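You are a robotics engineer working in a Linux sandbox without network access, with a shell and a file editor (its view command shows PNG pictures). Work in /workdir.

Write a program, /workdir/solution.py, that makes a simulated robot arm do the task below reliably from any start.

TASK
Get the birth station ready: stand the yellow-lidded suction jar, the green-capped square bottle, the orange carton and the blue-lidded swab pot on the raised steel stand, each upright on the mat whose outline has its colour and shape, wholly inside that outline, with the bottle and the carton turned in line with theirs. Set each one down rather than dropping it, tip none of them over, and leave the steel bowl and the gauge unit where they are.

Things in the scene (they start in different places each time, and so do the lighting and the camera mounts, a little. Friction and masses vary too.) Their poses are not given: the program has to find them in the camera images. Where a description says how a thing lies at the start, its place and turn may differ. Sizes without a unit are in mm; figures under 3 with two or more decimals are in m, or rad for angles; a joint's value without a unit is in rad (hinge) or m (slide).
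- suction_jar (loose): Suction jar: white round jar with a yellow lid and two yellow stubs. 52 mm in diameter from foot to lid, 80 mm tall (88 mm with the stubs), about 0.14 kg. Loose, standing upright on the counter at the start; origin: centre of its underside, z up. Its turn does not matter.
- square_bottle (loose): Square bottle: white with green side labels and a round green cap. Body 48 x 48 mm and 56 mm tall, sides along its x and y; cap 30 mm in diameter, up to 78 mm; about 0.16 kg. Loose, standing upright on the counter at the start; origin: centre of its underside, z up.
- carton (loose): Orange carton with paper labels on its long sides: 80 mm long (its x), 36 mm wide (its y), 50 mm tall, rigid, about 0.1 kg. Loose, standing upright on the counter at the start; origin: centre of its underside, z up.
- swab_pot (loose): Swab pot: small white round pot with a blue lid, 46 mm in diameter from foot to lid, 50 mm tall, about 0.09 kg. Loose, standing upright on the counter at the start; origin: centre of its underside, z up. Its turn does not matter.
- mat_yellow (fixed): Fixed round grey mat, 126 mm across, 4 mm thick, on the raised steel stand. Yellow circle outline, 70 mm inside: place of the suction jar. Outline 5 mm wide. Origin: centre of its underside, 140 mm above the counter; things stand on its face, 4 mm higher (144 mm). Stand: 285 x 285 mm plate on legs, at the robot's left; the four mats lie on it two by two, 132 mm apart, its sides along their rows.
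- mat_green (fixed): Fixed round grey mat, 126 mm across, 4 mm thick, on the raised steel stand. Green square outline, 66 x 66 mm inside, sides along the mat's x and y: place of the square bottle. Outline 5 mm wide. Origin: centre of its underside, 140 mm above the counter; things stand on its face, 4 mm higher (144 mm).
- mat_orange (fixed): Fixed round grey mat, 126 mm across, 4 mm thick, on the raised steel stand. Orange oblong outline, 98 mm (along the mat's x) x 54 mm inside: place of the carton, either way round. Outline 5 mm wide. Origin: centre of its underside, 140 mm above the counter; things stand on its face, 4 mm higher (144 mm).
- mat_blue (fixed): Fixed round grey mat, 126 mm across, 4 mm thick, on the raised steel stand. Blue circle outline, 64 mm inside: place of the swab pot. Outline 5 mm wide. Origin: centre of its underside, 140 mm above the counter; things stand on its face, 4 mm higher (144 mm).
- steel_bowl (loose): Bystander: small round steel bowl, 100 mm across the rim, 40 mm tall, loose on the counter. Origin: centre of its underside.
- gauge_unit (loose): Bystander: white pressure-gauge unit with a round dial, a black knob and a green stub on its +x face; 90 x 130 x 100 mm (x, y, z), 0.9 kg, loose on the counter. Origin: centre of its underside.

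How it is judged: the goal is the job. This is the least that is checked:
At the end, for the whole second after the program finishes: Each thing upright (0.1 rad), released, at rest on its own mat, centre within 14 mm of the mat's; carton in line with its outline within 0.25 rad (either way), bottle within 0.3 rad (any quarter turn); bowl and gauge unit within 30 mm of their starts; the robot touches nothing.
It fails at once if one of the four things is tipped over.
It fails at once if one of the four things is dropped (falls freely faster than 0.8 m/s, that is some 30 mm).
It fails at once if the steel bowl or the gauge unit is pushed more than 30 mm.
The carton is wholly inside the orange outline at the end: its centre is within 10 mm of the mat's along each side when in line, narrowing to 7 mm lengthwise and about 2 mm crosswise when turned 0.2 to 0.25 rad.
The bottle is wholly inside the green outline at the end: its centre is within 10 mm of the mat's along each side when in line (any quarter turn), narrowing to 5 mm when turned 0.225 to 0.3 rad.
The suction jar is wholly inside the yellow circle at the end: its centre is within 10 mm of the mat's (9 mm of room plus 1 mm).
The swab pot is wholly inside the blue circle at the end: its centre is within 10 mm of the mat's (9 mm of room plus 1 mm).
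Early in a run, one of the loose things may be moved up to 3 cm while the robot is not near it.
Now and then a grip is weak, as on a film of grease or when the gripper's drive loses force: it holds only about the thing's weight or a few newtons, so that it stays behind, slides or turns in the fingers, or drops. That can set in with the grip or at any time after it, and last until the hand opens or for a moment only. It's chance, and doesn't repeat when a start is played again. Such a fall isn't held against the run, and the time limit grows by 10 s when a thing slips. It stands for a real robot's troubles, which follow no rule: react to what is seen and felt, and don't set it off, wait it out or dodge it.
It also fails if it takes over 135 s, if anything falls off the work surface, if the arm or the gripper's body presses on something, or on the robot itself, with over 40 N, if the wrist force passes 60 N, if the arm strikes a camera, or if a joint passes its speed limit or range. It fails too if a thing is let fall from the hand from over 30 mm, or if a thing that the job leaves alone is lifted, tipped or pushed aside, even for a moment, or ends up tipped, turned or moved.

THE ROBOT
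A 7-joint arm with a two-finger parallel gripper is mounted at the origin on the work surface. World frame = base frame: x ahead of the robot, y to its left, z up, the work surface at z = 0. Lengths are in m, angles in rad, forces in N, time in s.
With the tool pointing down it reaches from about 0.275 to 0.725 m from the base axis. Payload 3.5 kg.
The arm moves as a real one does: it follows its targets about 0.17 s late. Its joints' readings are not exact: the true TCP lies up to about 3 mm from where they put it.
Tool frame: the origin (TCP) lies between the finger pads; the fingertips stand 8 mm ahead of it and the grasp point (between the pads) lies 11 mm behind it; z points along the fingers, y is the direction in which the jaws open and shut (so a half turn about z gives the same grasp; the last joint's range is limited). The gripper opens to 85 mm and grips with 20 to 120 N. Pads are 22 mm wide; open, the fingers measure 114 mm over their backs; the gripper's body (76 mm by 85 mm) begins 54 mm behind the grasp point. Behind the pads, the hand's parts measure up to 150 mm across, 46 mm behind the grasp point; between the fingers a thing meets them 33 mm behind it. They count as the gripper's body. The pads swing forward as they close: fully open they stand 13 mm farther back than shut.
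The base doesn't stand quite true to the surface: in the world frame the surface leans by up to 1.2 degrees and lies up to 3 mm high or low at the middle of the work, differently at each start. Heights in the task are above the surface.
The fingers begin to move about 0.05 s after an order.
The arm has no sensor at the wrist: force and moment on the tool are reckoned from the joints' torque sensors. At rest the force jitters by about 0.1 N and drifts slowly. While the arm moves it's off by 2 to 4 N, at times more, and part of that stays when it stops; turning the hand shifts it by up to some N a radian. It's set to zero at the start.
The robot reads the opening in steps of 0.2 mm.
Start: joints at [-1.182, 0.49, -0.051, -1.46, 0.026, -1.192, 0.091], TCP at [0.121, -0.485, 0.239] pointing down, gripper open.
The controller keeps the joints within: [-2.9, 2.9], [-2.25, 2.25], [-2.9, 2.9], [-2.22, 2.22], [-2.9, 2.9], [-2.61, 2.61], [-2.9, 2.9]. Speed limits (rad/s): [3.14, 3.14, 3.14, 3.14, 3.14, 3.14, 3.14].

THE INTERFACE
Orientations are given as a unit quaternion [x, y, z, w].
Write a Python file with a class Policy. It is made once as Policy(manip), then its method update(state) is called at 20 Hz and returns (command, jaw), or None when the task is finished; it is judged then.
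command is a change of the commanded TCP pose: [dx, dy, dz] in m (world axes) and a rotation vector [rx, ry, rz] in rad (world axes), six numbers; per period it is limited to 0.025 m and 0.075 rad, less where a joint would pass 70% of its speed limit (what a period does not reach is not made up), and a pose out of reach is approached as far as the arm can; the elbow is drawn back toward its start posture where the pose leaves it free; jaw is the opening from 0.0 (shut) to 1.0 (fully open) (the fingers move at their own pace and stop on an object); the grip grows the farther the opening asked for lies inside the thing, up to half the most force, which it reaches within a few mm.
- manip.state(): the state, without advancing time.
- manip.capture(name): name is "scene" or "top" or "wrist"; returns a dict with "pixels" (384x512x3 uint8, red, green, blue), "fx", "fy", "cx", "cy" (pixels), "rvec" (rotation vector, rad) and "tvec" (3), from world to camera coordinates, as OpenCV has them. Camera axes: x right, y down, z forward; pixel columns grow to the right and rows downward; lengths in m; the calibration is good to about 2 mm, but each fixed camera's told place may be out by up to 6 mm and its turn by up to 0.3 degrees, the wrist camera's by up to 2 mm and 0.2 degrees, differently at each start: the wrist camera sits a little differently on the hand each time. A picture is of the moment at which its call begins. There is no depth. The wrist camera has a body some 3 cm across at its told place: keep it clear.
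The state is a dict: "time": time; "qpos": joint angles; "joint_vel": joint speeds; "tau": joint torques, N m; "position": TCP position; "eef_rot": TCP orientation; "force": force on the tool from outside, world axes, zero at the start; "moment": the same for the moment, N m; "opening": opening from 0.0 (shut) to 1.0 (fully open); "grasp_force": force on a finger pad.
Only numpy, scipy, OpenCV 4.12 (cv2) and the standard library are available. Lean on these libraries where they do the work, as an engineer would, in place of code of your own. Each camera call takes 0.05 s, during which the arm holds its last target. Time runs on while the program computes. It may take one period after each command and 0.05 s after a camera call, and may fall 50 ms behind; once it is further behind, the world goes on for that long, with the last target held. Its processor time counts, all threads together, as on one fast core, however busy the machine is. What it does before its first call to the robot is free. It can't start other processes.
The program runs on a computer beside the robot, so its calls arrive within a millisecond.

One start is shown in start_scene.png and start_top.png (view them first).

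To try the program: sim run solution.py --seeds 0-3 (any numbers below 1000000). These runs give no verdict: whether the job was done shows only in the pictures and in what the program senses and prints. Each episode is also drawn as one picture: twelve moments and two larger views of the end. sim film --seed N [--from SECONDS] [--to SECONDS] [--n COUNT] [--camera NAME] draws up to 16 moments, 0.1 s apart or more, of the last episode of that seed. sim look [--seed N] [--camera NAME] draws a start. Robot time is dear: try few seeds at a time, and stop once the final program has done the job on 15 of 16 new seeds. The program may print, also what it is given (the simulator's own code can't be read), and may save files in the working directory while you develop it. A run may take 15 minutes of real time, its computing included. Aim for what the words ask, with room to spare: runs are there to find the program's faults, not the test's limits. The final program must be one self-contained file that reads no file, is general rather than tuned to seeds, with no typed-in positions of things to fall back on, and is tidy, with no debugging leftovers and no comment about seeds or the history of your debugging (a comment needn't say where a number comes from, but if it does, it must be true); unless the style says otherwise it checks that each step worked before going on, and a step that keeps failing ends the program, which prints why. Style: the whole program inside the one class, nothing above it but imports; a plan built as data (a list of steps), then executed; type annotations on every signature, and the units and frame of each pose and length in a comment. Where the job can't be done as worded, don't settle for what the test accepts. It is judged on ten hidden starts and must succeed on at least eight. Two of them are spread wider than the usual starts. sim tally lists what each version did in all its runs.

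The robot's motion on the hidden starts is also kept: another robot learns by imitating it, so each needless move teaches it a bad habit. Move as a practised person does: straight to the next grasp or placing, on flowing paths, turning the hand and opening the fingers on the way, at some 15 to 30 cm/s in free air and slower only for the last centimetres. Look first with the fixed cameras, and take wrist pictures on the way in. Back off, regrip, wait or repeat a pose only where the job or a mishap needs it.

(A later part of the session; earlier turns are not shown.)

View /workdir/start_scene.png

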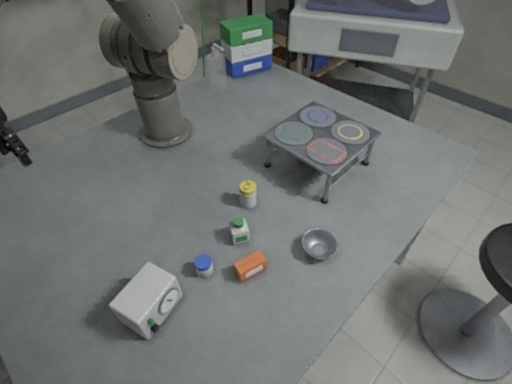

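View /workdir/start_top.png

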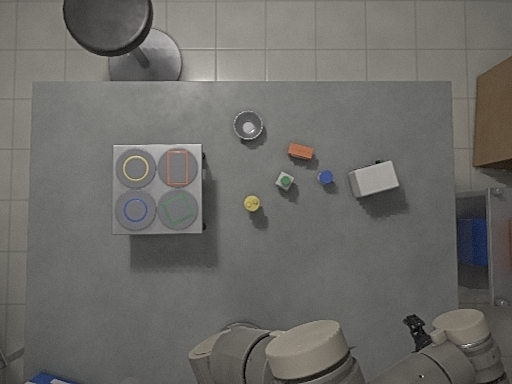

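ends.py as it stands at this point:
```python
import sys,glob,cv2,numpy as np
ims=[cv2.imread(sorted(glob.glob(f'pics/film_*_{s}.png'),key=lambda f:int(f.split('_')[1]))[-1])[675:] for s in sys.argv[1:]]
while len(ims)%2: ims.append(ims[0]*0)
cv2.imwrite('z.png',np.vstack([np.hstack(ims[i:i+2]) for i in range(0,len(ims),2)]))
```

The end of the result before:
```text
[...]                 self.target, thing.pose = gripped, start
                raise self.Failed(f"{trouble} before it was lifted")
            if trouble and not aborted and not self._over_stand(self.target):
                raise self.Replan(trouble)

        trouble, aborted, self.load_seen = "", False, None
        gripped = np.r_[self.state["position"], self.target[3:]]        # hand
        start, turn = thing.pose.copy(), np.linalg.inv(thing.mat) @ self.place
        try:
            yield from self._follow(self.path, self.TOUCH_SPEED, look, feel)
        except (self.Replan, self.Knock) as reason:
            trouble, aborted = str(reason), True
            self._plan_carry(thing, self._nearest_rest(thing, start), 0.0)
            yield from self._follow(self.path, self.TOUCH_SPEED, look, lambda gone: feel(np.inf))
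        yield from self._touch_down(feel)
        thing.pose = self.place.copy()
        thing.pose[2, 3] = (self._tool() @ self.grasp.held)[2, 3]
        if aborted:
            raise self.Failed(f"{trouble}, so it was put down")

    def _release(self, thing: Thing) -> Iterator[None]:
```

```bash
cd /workdir && python3 - <<'E'
import ast,re
src=open('solution.py').read(); t=ast.parse(src)
print([type(n).__name__ for n in t.body])
for n in ast.walk(t):
    if isinstance(n,ast.FunctionDef):
        if n.returns is None or any(a.annotation is None and a.arg!='self' for a in n.args.args): print('unannotated',n.name)
        if len(re.findall(r'\b'+n.name+r'\b',src))<2: print('unused',n.name)
for w in set(re.findall(r'\b[A-Z][A-Z_]{3,}\b',src))|{a.asname or a.name for n in t.body if isinstance(n,(ast.Import,ast.ImportFrom)) for a in n.names}:
    if len(re.findall(r'\b'+w+r'\b',src))<2: print('once',w)
print(max(map(len,src.splitlines())), re.findall(r'(?i)seed|debug|todo|open\(',src))
E
md5sum solution.py; sim run solution.py --seeds 312-315 2>&1 | grep -v drawn; python3 ends.py 312 313 314 315
```

View /workdir/z.png

```text
['ImportFrom', 'ImportFrom', 'ImportFrom', 'ImportFrom', 'ImportFrom', 'Import', 'Import', 'ImportFrom', 'ImportFrom', 'ImportFrom', 'ImportFrom', 'ImportFrom', 'ClassDef']
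unused update
once MORPH_TOPHAT
once annotations
once BORDER_CONSTANT
once RETR_EXTERNAL
once MORPH_GRADIENT
once BORDER_REPLICATE
once MORPH_OPEN
once MORPH_ELLIPSE
once CHAIN_APPROX_NONE
once WARP_INVERSE_MAP
once MORPH_BLACKHAT
115 []
538d807027c05ff7ad1274f8e6d310bb  solution.py
seed 312: ran (32.9 s, 0.65 s of it while the program computed)
  peaks (forces smoothed over 0.04 s; joint_speed as a share of its limit): {'wrist_N': 12.24, 'joint_speed': 0.3}
  printed:
    3.9 s, square bottle: the grip went weak before it was lifted
    9.2 s, square bottle: on its mat, 8.1 mm to spare
    16.9 s, suction jar: on its mat, 7.2 mm to spare
    24.2 s, swab pot: on its mat, 7.0 mm to spare
    30.8 s, carton: on its mat, 7.4 mm to spare
    All four things stand on their mats.
seed 313: ran (32.03 s, 0.68 s of it while the program computed)
  peaks (forces smoothed over 0.04 s; joint_speed as a share of its limit): {'wrist_N': 17.07, 'joint_speed': 0.29}
  printed:
    7.3 s, swab pot: on its mat, 6.1 mm to spare
    15.3 s, suction jar: on its mat, 7.2 mm to spare
    22.7 s, square bottle: on its mat, 7.0 mm to spare
    29.9 s, carton: on its mat, 8.1 mm to spare
    All four things stand on their mats.
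seed 314: ran (30.32 s, 0.68 s of it while the program computed)
  peaks (forces smoothed over 0.04 s; joint_speed as a share of its limit): {'wrist_N': 12.26, 'joint_speed': 0.27}
  printed:
    8.0 s, square bottle: on its mat, 7.2 mm to spare
    14.7 s, suction jar: on its mat, 7.4 mm to spare
    20.4 s, swab pot: on its mat, 6.8 mm to spare
    23.5 s, carton: the grip went weak before it was lifted
    28.1 s, carton: on its mat, 7.8 mm to spare
    All four things stand on their mats.
seed 315: ran (32.76 s, 1.06 s of it while the program computed)
  peaks (forces smoothed over 0.04 s; joint_speed as a share of its limit): {'wrist_N': 14.78, 'joint_speed': 0.52}
  printed:
    4.7 s, suction jar: the grip went weak before it was lifted
    10.0 s, suction jar: on its mat, 7.9 mm to spare
    16.6 s, square bottle: on its mat, 5.9 mm to spare
    20.2 s, carton: the grip went weak before it was lifted
    24.7 s, carton: on its mat, 7.1 mm to spare
    30.6 s, swab pot: on its mat, 7.4 mm to spare
    All four things stand on their mats.
4 run
```

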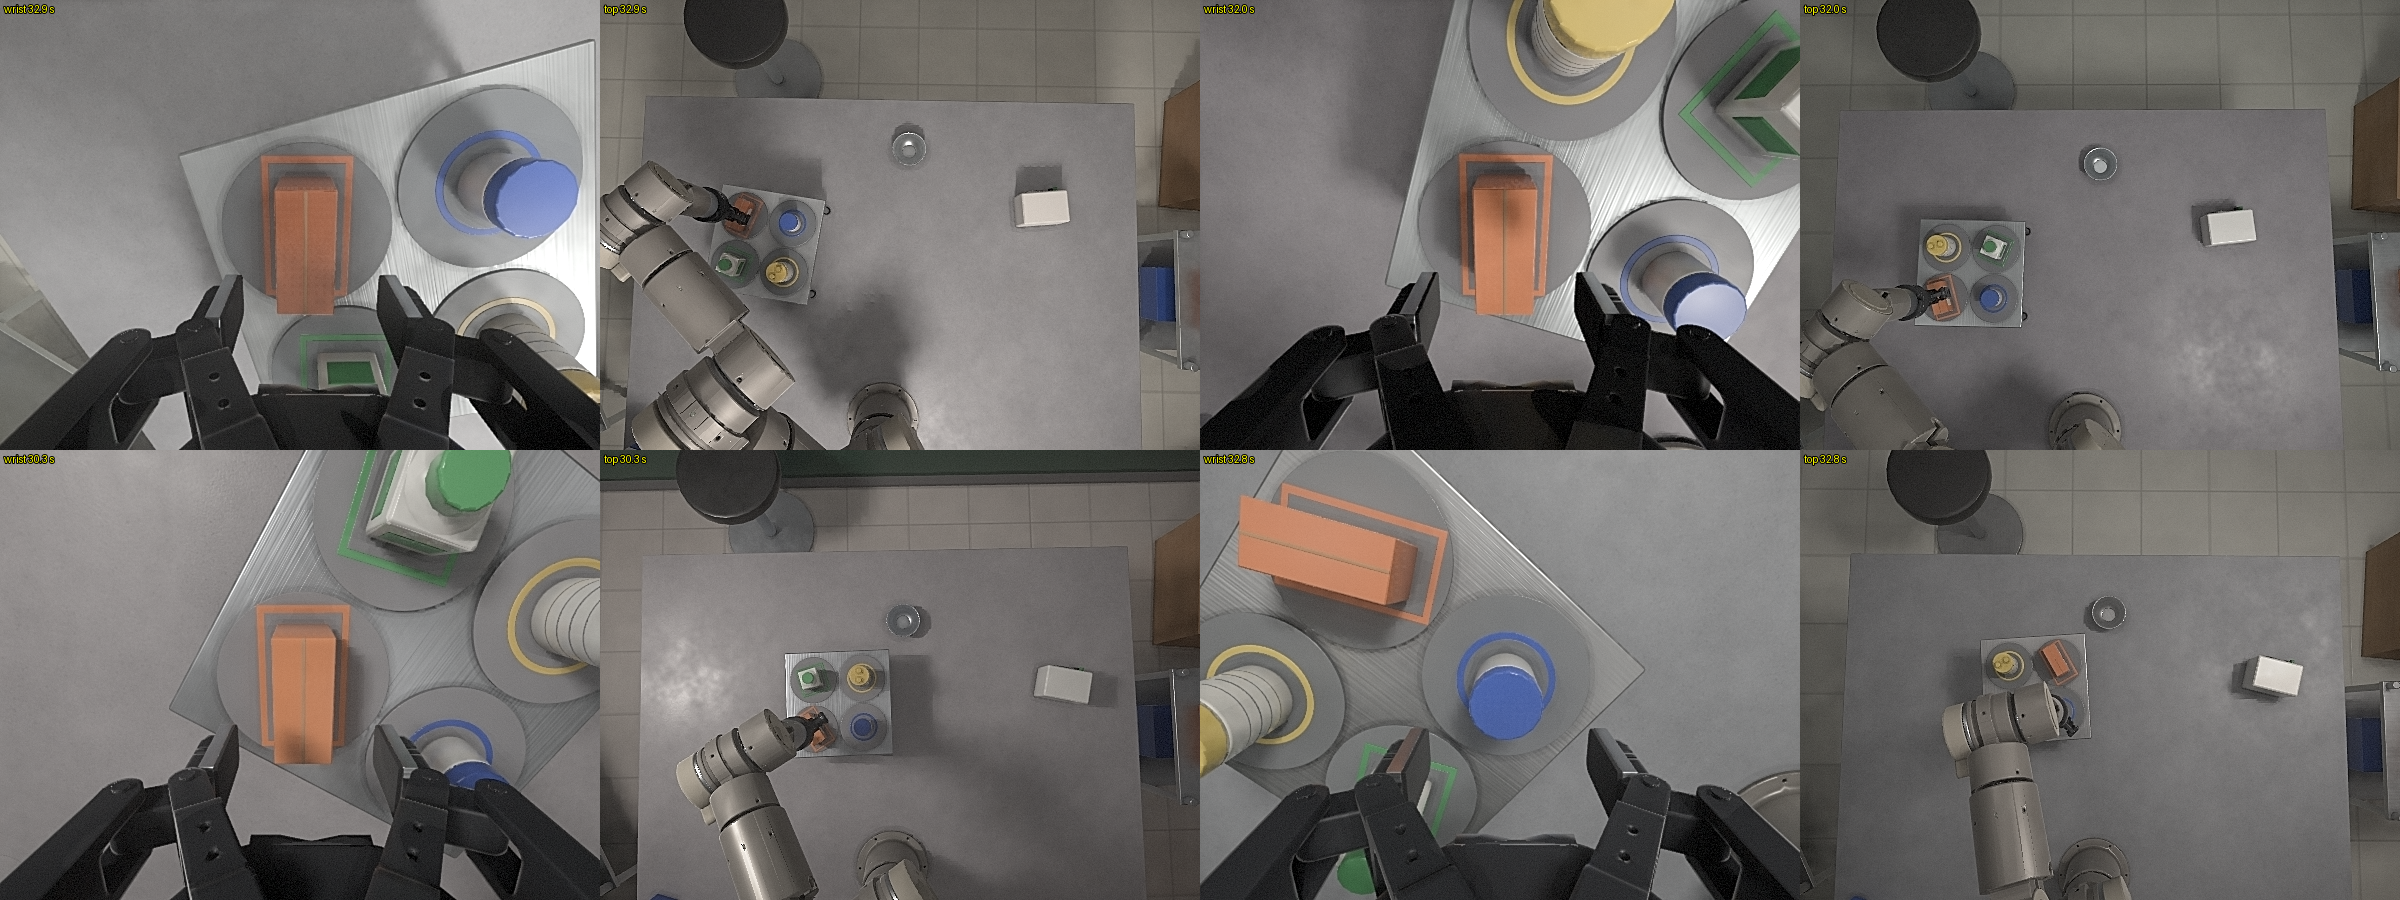

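```bash
cd /workdir && sim run solution.py --seeds 316-319 2>&1 | grep -v drawn; python3 ends.py 316 317 318 319
```

View /workdir/z.png

```text
seed 316: ran (30.51 s, 0.41 s of it while the program computed)
  peaks (forces smoothed over 0.04 s; joint_speed as a share of its limit): {'wrist_N': 18.32, 'joint_speed': 0.33}
  printed:
    7.7 s, square bottle: on its mat, 6.5 mm to spare
    14.9 s, suction jar: on its mat, 7.7 mm to spare
    21.0 s, swab pot: on its mat, 7.0 mm to spare
    23.9 s, carton: the grip went weak before it was lifted
    28.4 s, carton: on its mat, 7.6 mm to spare
    All four things stand on their mats.
seed 317: ran (31.47 s, 0.37 s of it while the program computed)
  peaks (forces smoothed over 0.04 s; joint_speed as a share of its limit): {'wrist_N': 15.6, 'joint_speed': 0.42}
  printed:
    7.7 s, suction jar: on its mat, 7.2 mm to spare
    14.5 s, square bottle: on its mat, 8.0 mm to spare
    22.4 s, swab pot: on its mat, 6.4 mm to spare
    29.3 s, carton: on its mat, 9.0 mm to spare
    All four things stand on their mats.
seed 318: ran (37.23 s, 0.43 s of it while the program computed)
  peaks (forces smoothed over 0.04 s; joint_speed as a share of its limit): {'wrist_N': 18.39, 'joint_speed': 0.3}
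  printed:
    3.5 s, swab pot: the grip went weak before it was lifted
    8.2 s, swab pot: on its mat, 7.2 mm to spare
    11.4 s, suction jar: the grip went weak before it was lifted
    16.4 s, suction jar: on its mat, 7.9 mm to spare
    24.0 s, square bottle: the grip went weak, so it was put down
    27.6 s, square bottle: on its mat, 7.7 mm to spare
    35.1 s, carton: on its mat, 7.9 mm to spare
    All four things stand on their mats.
seed 319: ran (34.13 s, 0.58 s of it while the program computed)
  peaks (forces smoothed over 0.04 s; joint_speed as a share of its limit): {'wrist_N': 12.26, 'joint_speed': 0.56}
  printed:
    7.8 s, square bottle: on its mat, 5.2 mm to spare
    15.0 s, suction jar: on its mat, 7.6 mm to spare
    23.7 s, swab pot: on its mat, 5.3 mm to spare
    32.0 s, carton: on its mat, 8.7 mm to spare
    All four things stand on their mats.
4 run
```

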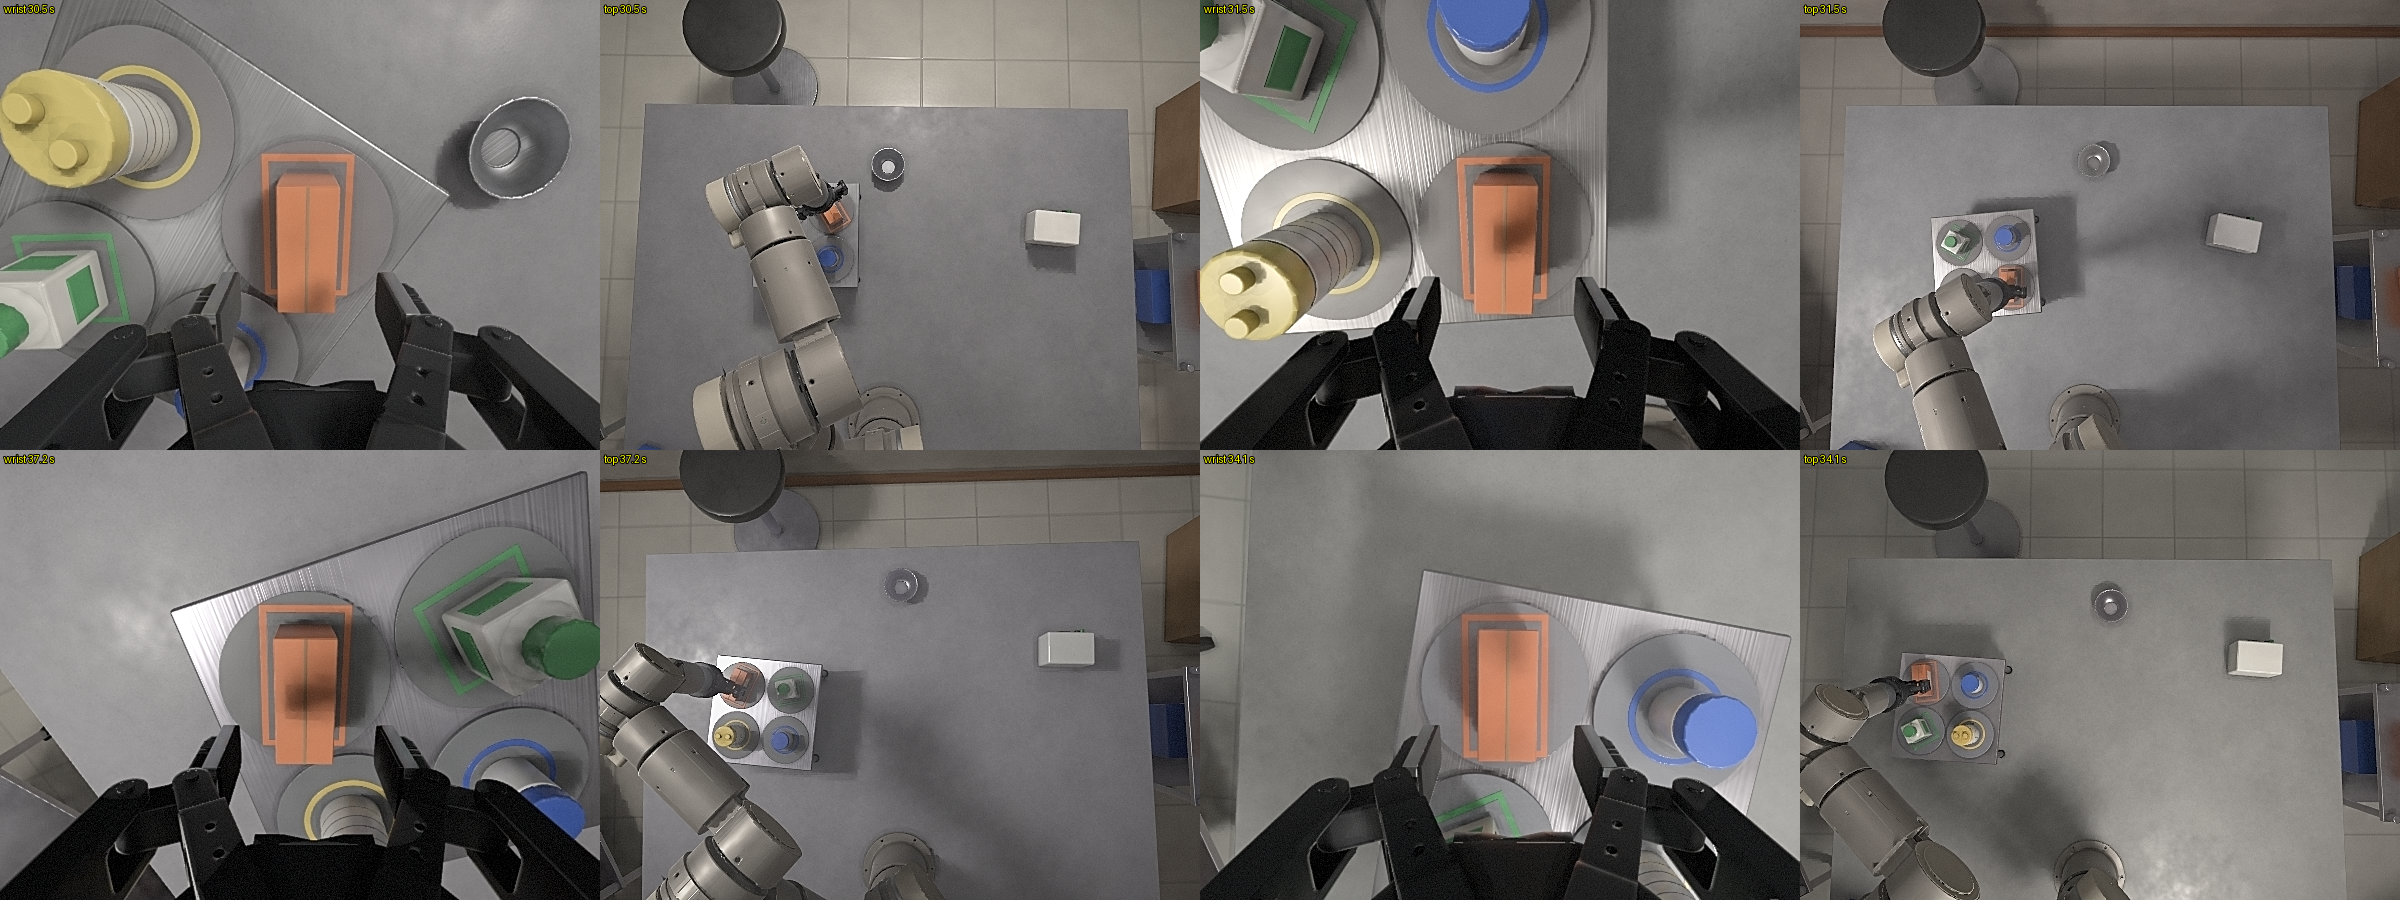

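```bash
cd /workdir && sim run solution.py --seeds 320-323 2>&1 | grep -v drawn; python3 ends.py 320 321 322 323
```

View /workdir/z.png

```text
seed 320: ran (30.97 s, 0.62 s of it while the program computed)
  peaks (forces smoothed over 0.04 s; joint_speed as a share of its limit): {'wrist_N': 15.18, 'joint_speed': 0.55}
  printed:
    3.8 s, swab pot: the grip went weak before it was lifted
    8.2 s, swab pot: on its mat, 7.4 mm to spare
    15.1 s, square bottle: on its mat, 6.1 mm to spare
    22.8 s, carton: on its mat, 9.0 mm to spare
    28.8 s, suction jar: on its mat, 7.8 mm to spare
    All four things stand on their mats.
seed 321: ran (36.86 s, 0.46 s of it while the program computed)
  peaks (forces smoothed over 0.04 s; joint_speed as a share of its limit): {'wrist_N': 15.73, 'joint_speed': 0.39}
  printed:
    7.1 s, square bottle: on its mat, 4.1 mm to spare
    13.1 s, swab pot: no surface is felt under it
    16.3 s, swab pot: the grip went weak, so it was put down
    21.2 s, swab pot: on its mat, 7.1 mm to spare
    27.6 s, suction jar: on its mat, 7.1 mm to spare
    34.7 s, carton: on its mat, 9.0 mm to spare
    All four things stand on their mats.
seed 322: ran (34.63 s, 0.43 s of it while the program computed)
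  peaks (forces smoothed over 0.04 s; joint_speed as a share of its limit): {'wrist_N': 14.52, 'joint_speed': 0.49}
  printed:
    7.6 s, suction jar: on its mat, 6.2 mm to spare
    12.0 s, swab pot: the grip went weak before it was lifted
    17.3 s, swab pot: on its mat, 7.5 mm to spare
    21.7 s, square bottle: the grip went weak before it was lifted
    26.1 s, square bottle: on its mat, 8.0 mm to spare
    32.5 s, carton: on its mat, 6.9 mm to spare
    All four things stand on their mats.
seed 323: ran (32.13 s, 0.63 s of it while the program computed)
  peaks (forces smoothed over 0.04 s; joint_speed as a share of its limit): {'wrist_N': 19.69, 'joint_speed': 0.42}
  printed:
    7.6 s, swab pot: on its mat, 6.1 mm to spare
    15.0 s, suction jar: on its mat, 8.6 mm to spare
    23.4 s, square bottle: on its mat, 8.5 mm to spare
    30.0 s, carton: on its mat, 7.5 mm to spare
    All four things stand on their mats.
4 run
```

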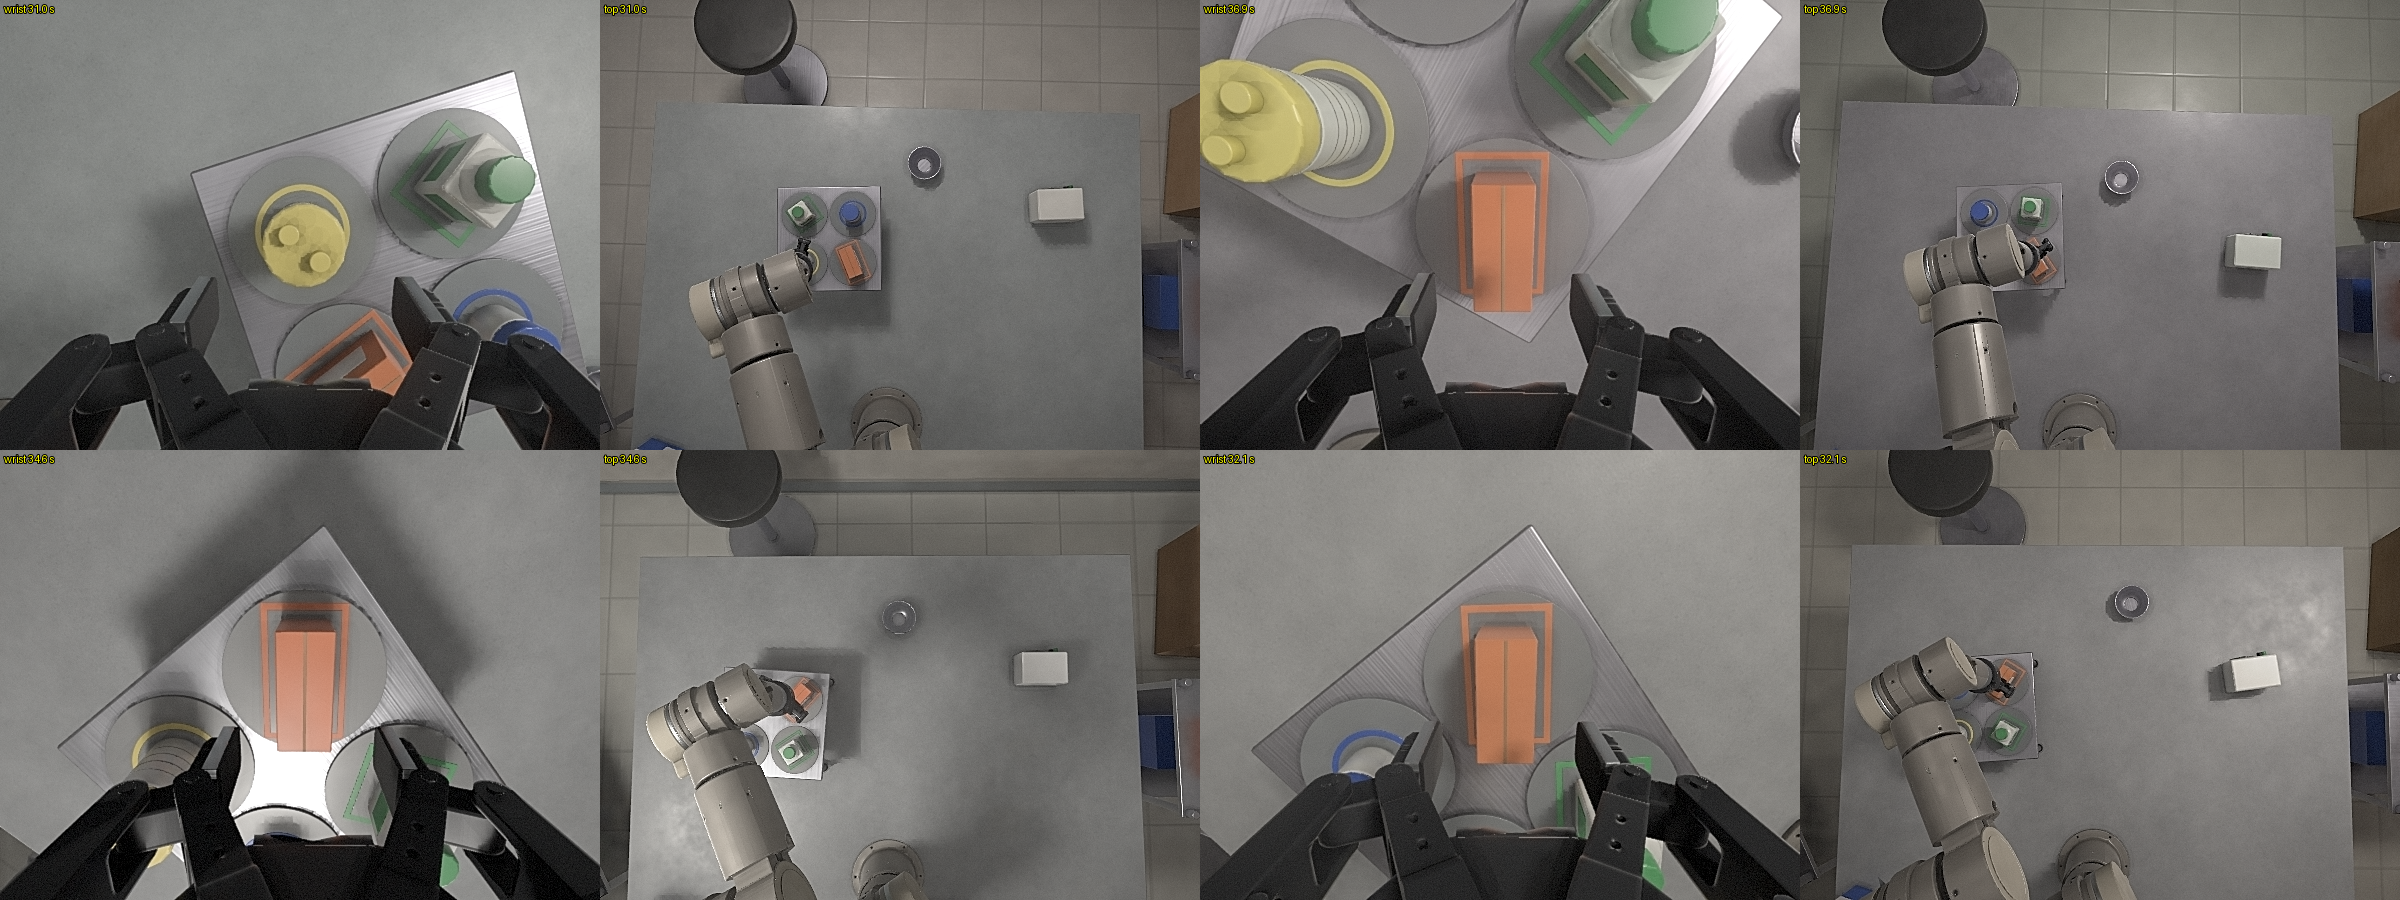

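```bash
cd /workdir && sim film --seed 321 --from 9.9 --to 16.5 --n 16 --camera wrist; cp $(ls -t pics/part_*_321.png | head -1) z.png; sim tally | tail -4
```

View /workdir/z.png

```text
picture: /workdir/pics/part_4_321.png
version 12, solution.py: 4 runs, on seeds 300-303; peak wrist force 17 N, highest fall 0 mm, largest shift of a thing to be left alone 0 mm
version 13, dev.py: 1 runs, on seeds 300; peak wrist force 19 N, highest fall 0 mm, largest shift of a thing to be left alone 0 mm
version 14, solution.py: 8 runs, on seeds 304-311; peak wrist force 20 N, highest fall 0 mm, largest shift of a thing to be left alone 0 mm
version 15, solution.py as it stands: 12 runs, on seeds 312-323; peak wrist force 20 N, highest fall 2 mm, largest shift of a thing to be left alone 0 mm
```

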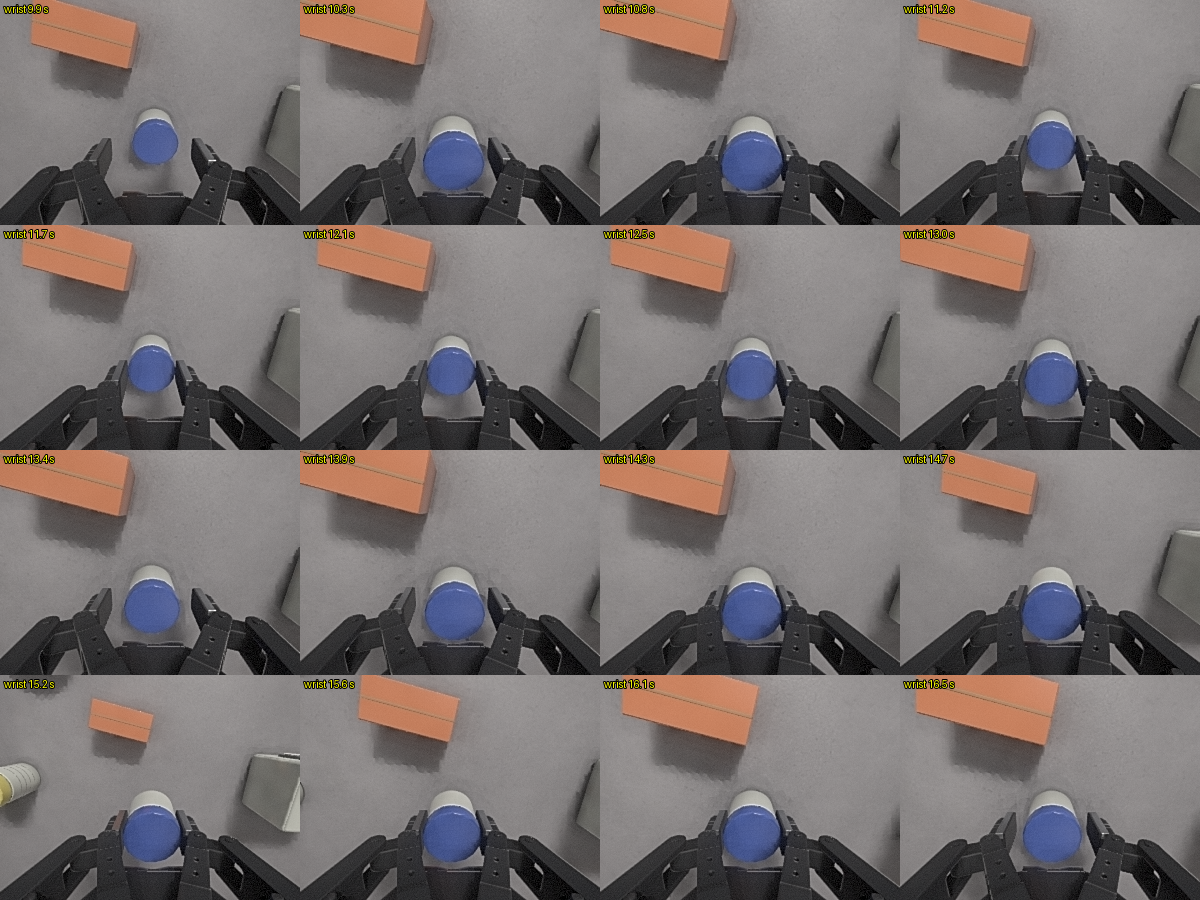

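```bash
cd /workdir && sim run solution.py --seeds 324-327 2>&1 | grep -v drawn; python3 ends.py 324 325 326 327; sim tally; md5sum solution.py
```

View /workdir/z.png

```text
seed 324: ran (28.92 s, 0.42 s of it while the program computed)
  peaks (forces smoothed over 0.04 s; joint_speed as a share of its limit): {'wrist_N': 12.68, 'joint_speed': 0.47}
  printed:
    7.3 s, suction jar: on its mat, 7.3 mm to spare
    13.8 s, swab pot: on its mat, 8.0 mm to spare
    20.0 s, square bottle: on its mat, 7.9 mm to spare
    26.8 s, carton: on its mat, 8.2 mm to spare
    All four things stand on their mats.
seed 325: ran (41.63 s, 0.38 s of it while the program computed)
  peaks (forces smoothed over 0.04 s; joint_speed as a share of its limit): {'wrist_N': 14.86, 'joint_speed': 0.59}
  printed:
    7.5 s, square bottle: on its mat, 7.6 mm to spare
    13.8 s, suction jar: no surface is felt under it
    18.7 s, suction jar: on its mat, 7.3 mm to spare
    25.0 s, swab pot: on its mat, 7.7 mm to spare
    34.6 s, carton: it does not stand well inside its outline
    39.5 s, carton: on its mat, 5.3 mm to spare
    All four things stand on their mats.
seed 326: ran (33.34 s, 0.44 s of it while the program computed)
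  peaks (forces smoothed over 0.04 s; joint_speed as a share of its limit): {'wrist_N': 16.12, 'joint_speed': 0.32}
  printed:
    7.7 s, swab pot: on its mat, 6.0 mm to spare
    14.9 s, suction jar: on its mat, 7.8 mm to spare
    22.6 s, square bottle: on its mat, 6.3 mm to spare
    31.2 s, carton: on its mat, 7.0 mm to spare
    All four things stand on their mats.
seed 327: ran (33.62 s, 0.42 s of it while the program computed)
  peaks (forces smoothed over 0.04 s; joint_speed as a share of its limit): {'wrist_N': 11.69, 'joint_speed': 0.35}
  printed:
    8.6 s, suction jar: on its mat, 6.3 mm to spare
    15.6 s, swab pot: on its mat, 6.8 mm to spare
    23.5 s, square bottle: on its mat, 6.6 mm to spare
    31.5 s, carton: on its mat, 7.9 mm to spare
    All four things stand on their mats.
4 run
versions 1-3: 14 runs
version 4, probe2.py: 1 runs, on seeds 0; peak wrist force 47 N, highest fall 0 mm, largest shift of a thing to be left alone 0 mm
version 5, dev.py: 2 runs, on seeds 0-1; peak wrist force 17 N, highest fall 0 mm, largest shift of a thing to be left alone 0 mm
version 6, dev.py: 4 runs, on seeds 6-9; peak wrist force 62 N, highest fall 1 mm, largest shift of a thing to be left alone 0 mm
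version 7, dev.py: 4 runs, on seeds 7-10; peak wrist force 24 N, highest fall 2 mm, largest shift of a thing to be left alone 0 mm
version 8, dev.py: 5 runs, on seeds 1-5; peak wrist force 18 N, highest fall 0 mm, largest shift of a thing to be left alone 0 mm
version 9, dev.py: 4 runs, on seeds 131,139,195,213; peak wrist force 21 N, highest fall 0 mm, largest shift of a thing to be left alone 0 mm
version 10, dev.py: 4 runs, on seeds 121,131,151,196; peak wrist force 19 N, highest fall 3 mm, largest shift of a thing to be left alone 0 mm
version 11, dev.py: 4 runs, on seeds 129,136,196,212; peak wrist force 20 N, highest fall 0 mm, largest shift of a thing to be left alone 0 mm
version 12, solution.py: 4 runs, on seeds 300-303; peak wrist force 17 N, highest fall 0 mm, largest shift of a thing to be left alone 0 mm
version 13, dev.py: 1 runs, on seeds 300; peak wrist force 19 N, highest fall 0 mm, largest shift of a thing to be left alone 0 mm
version 14, solution.py: 8 runs, on seeds 304-311; peak wrist force 20 N, highest fall 0 mm, largest shift of a thing to be left alone 0 mm
version 15, solution.py as it stands: 16 runs, on seeds 312-327; peak wrist force 20 N, highest fall 2 mm, largest shift of a thing to be left alone 0 mm
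538d807027c05ff7ad1274f8e6d310bb  solution.py
```

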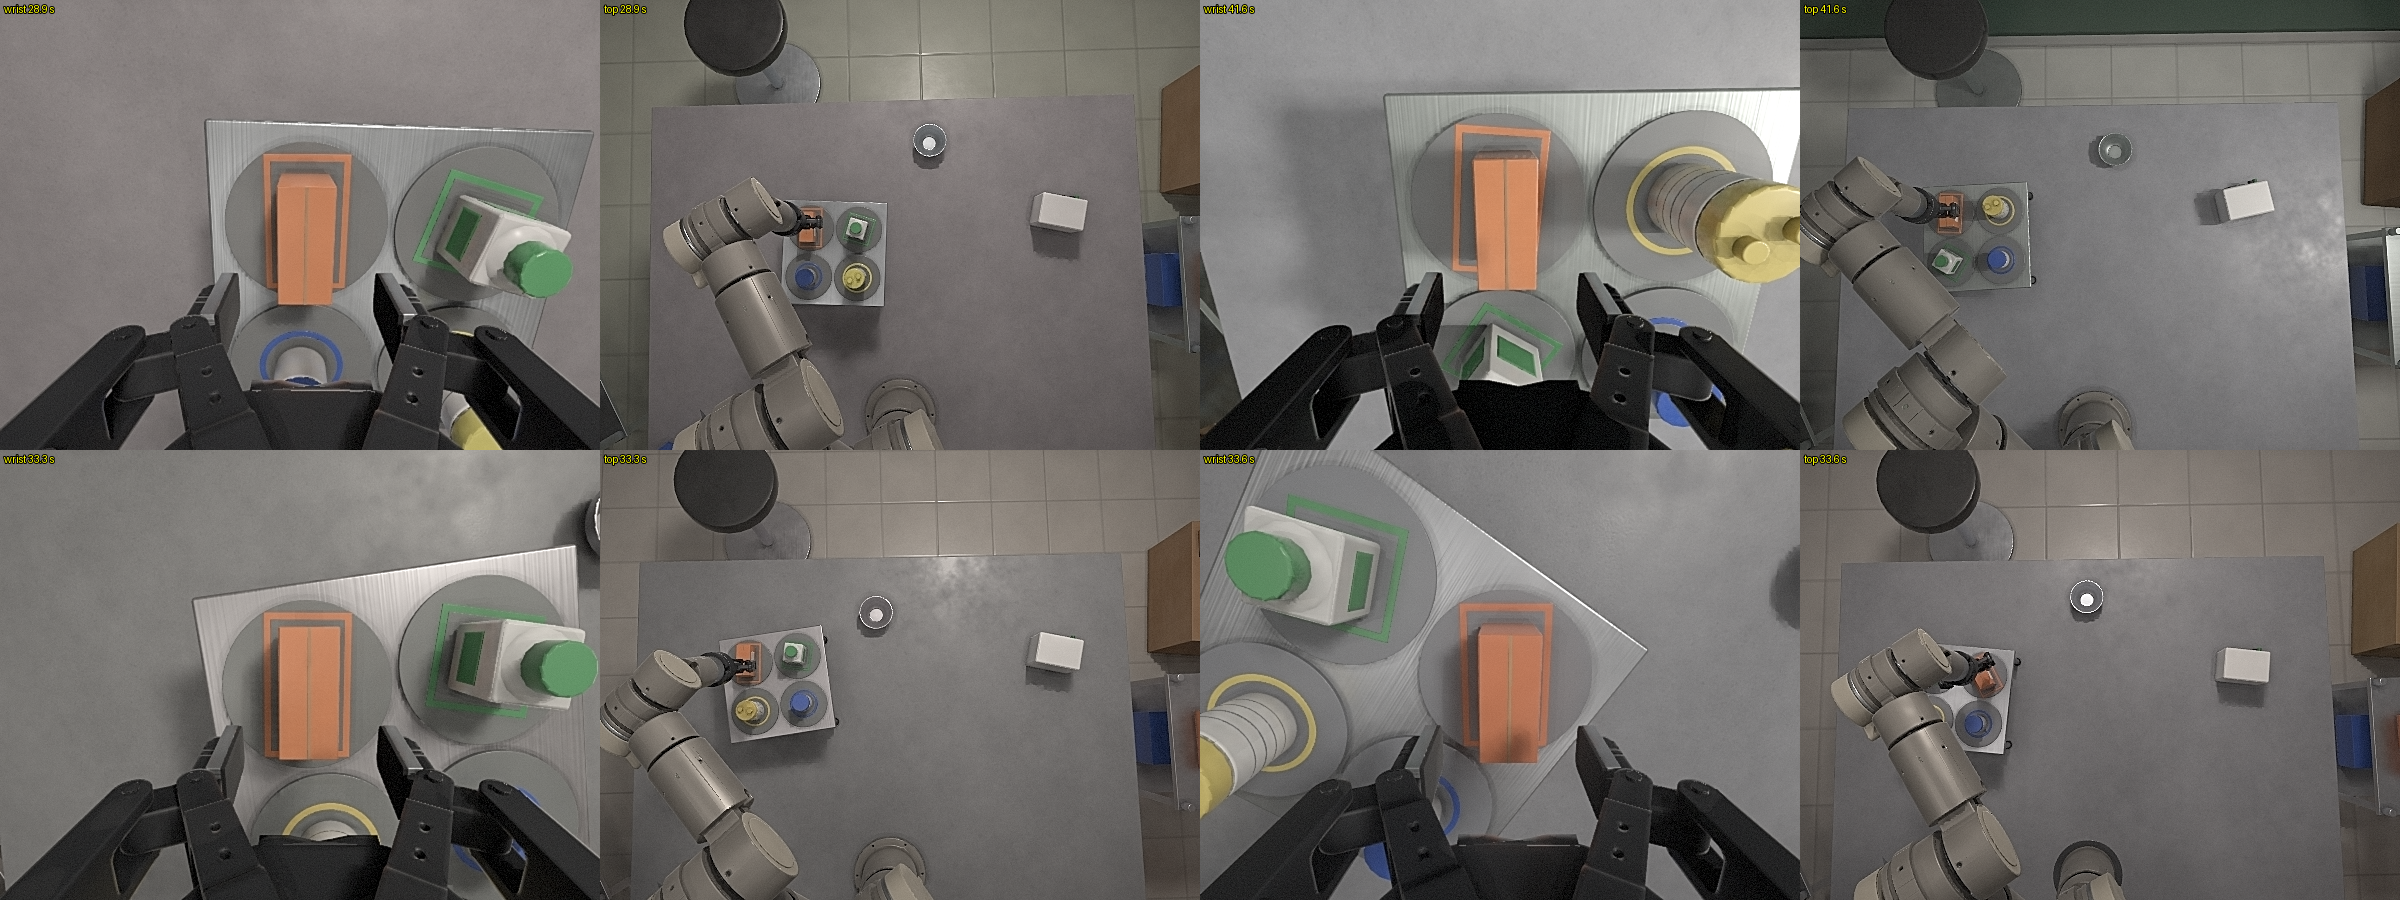

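```bash
cd /workdir && sim film --seed 325 --from 10.6 --to 14.4 --n 8 --camera wrist; a=$(ls -t pics/part_*_325.png | head -1); cp $a a.png; sim film --seed 325 --from 31.5 --to 40.2 --n 16 --camera wrist; cp $(ls -t pics/part_*_325.png | head -1) b.png; python3 -c "
import cv2,numpy as np
cv2.imwrite('z.png',np.vstack([cv2.imread('a.png'),cv2.imread('b.png')]))"
```

View /workdir/z.png

```text
picture: /workdir/pics/part_5_325.png
picture: /workdir/pics/part_6_325.png
```

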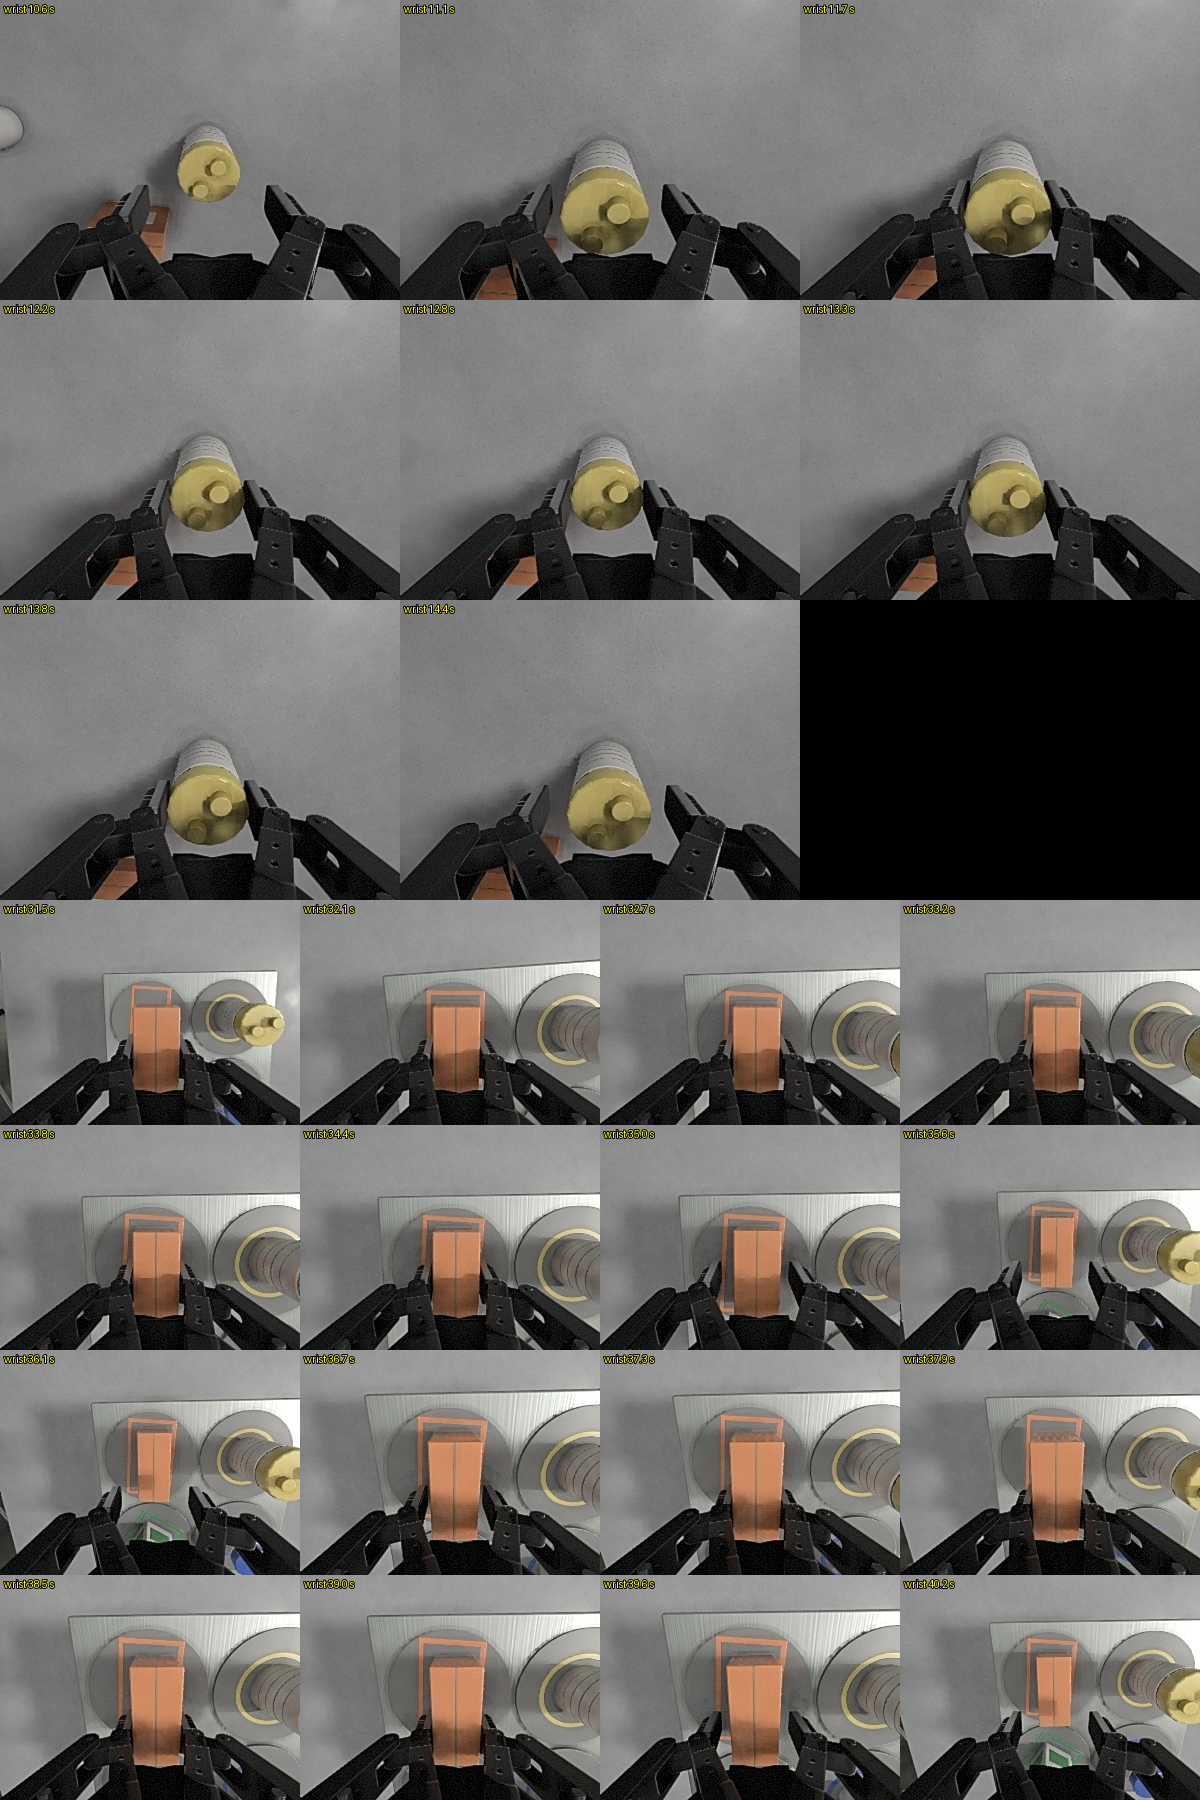

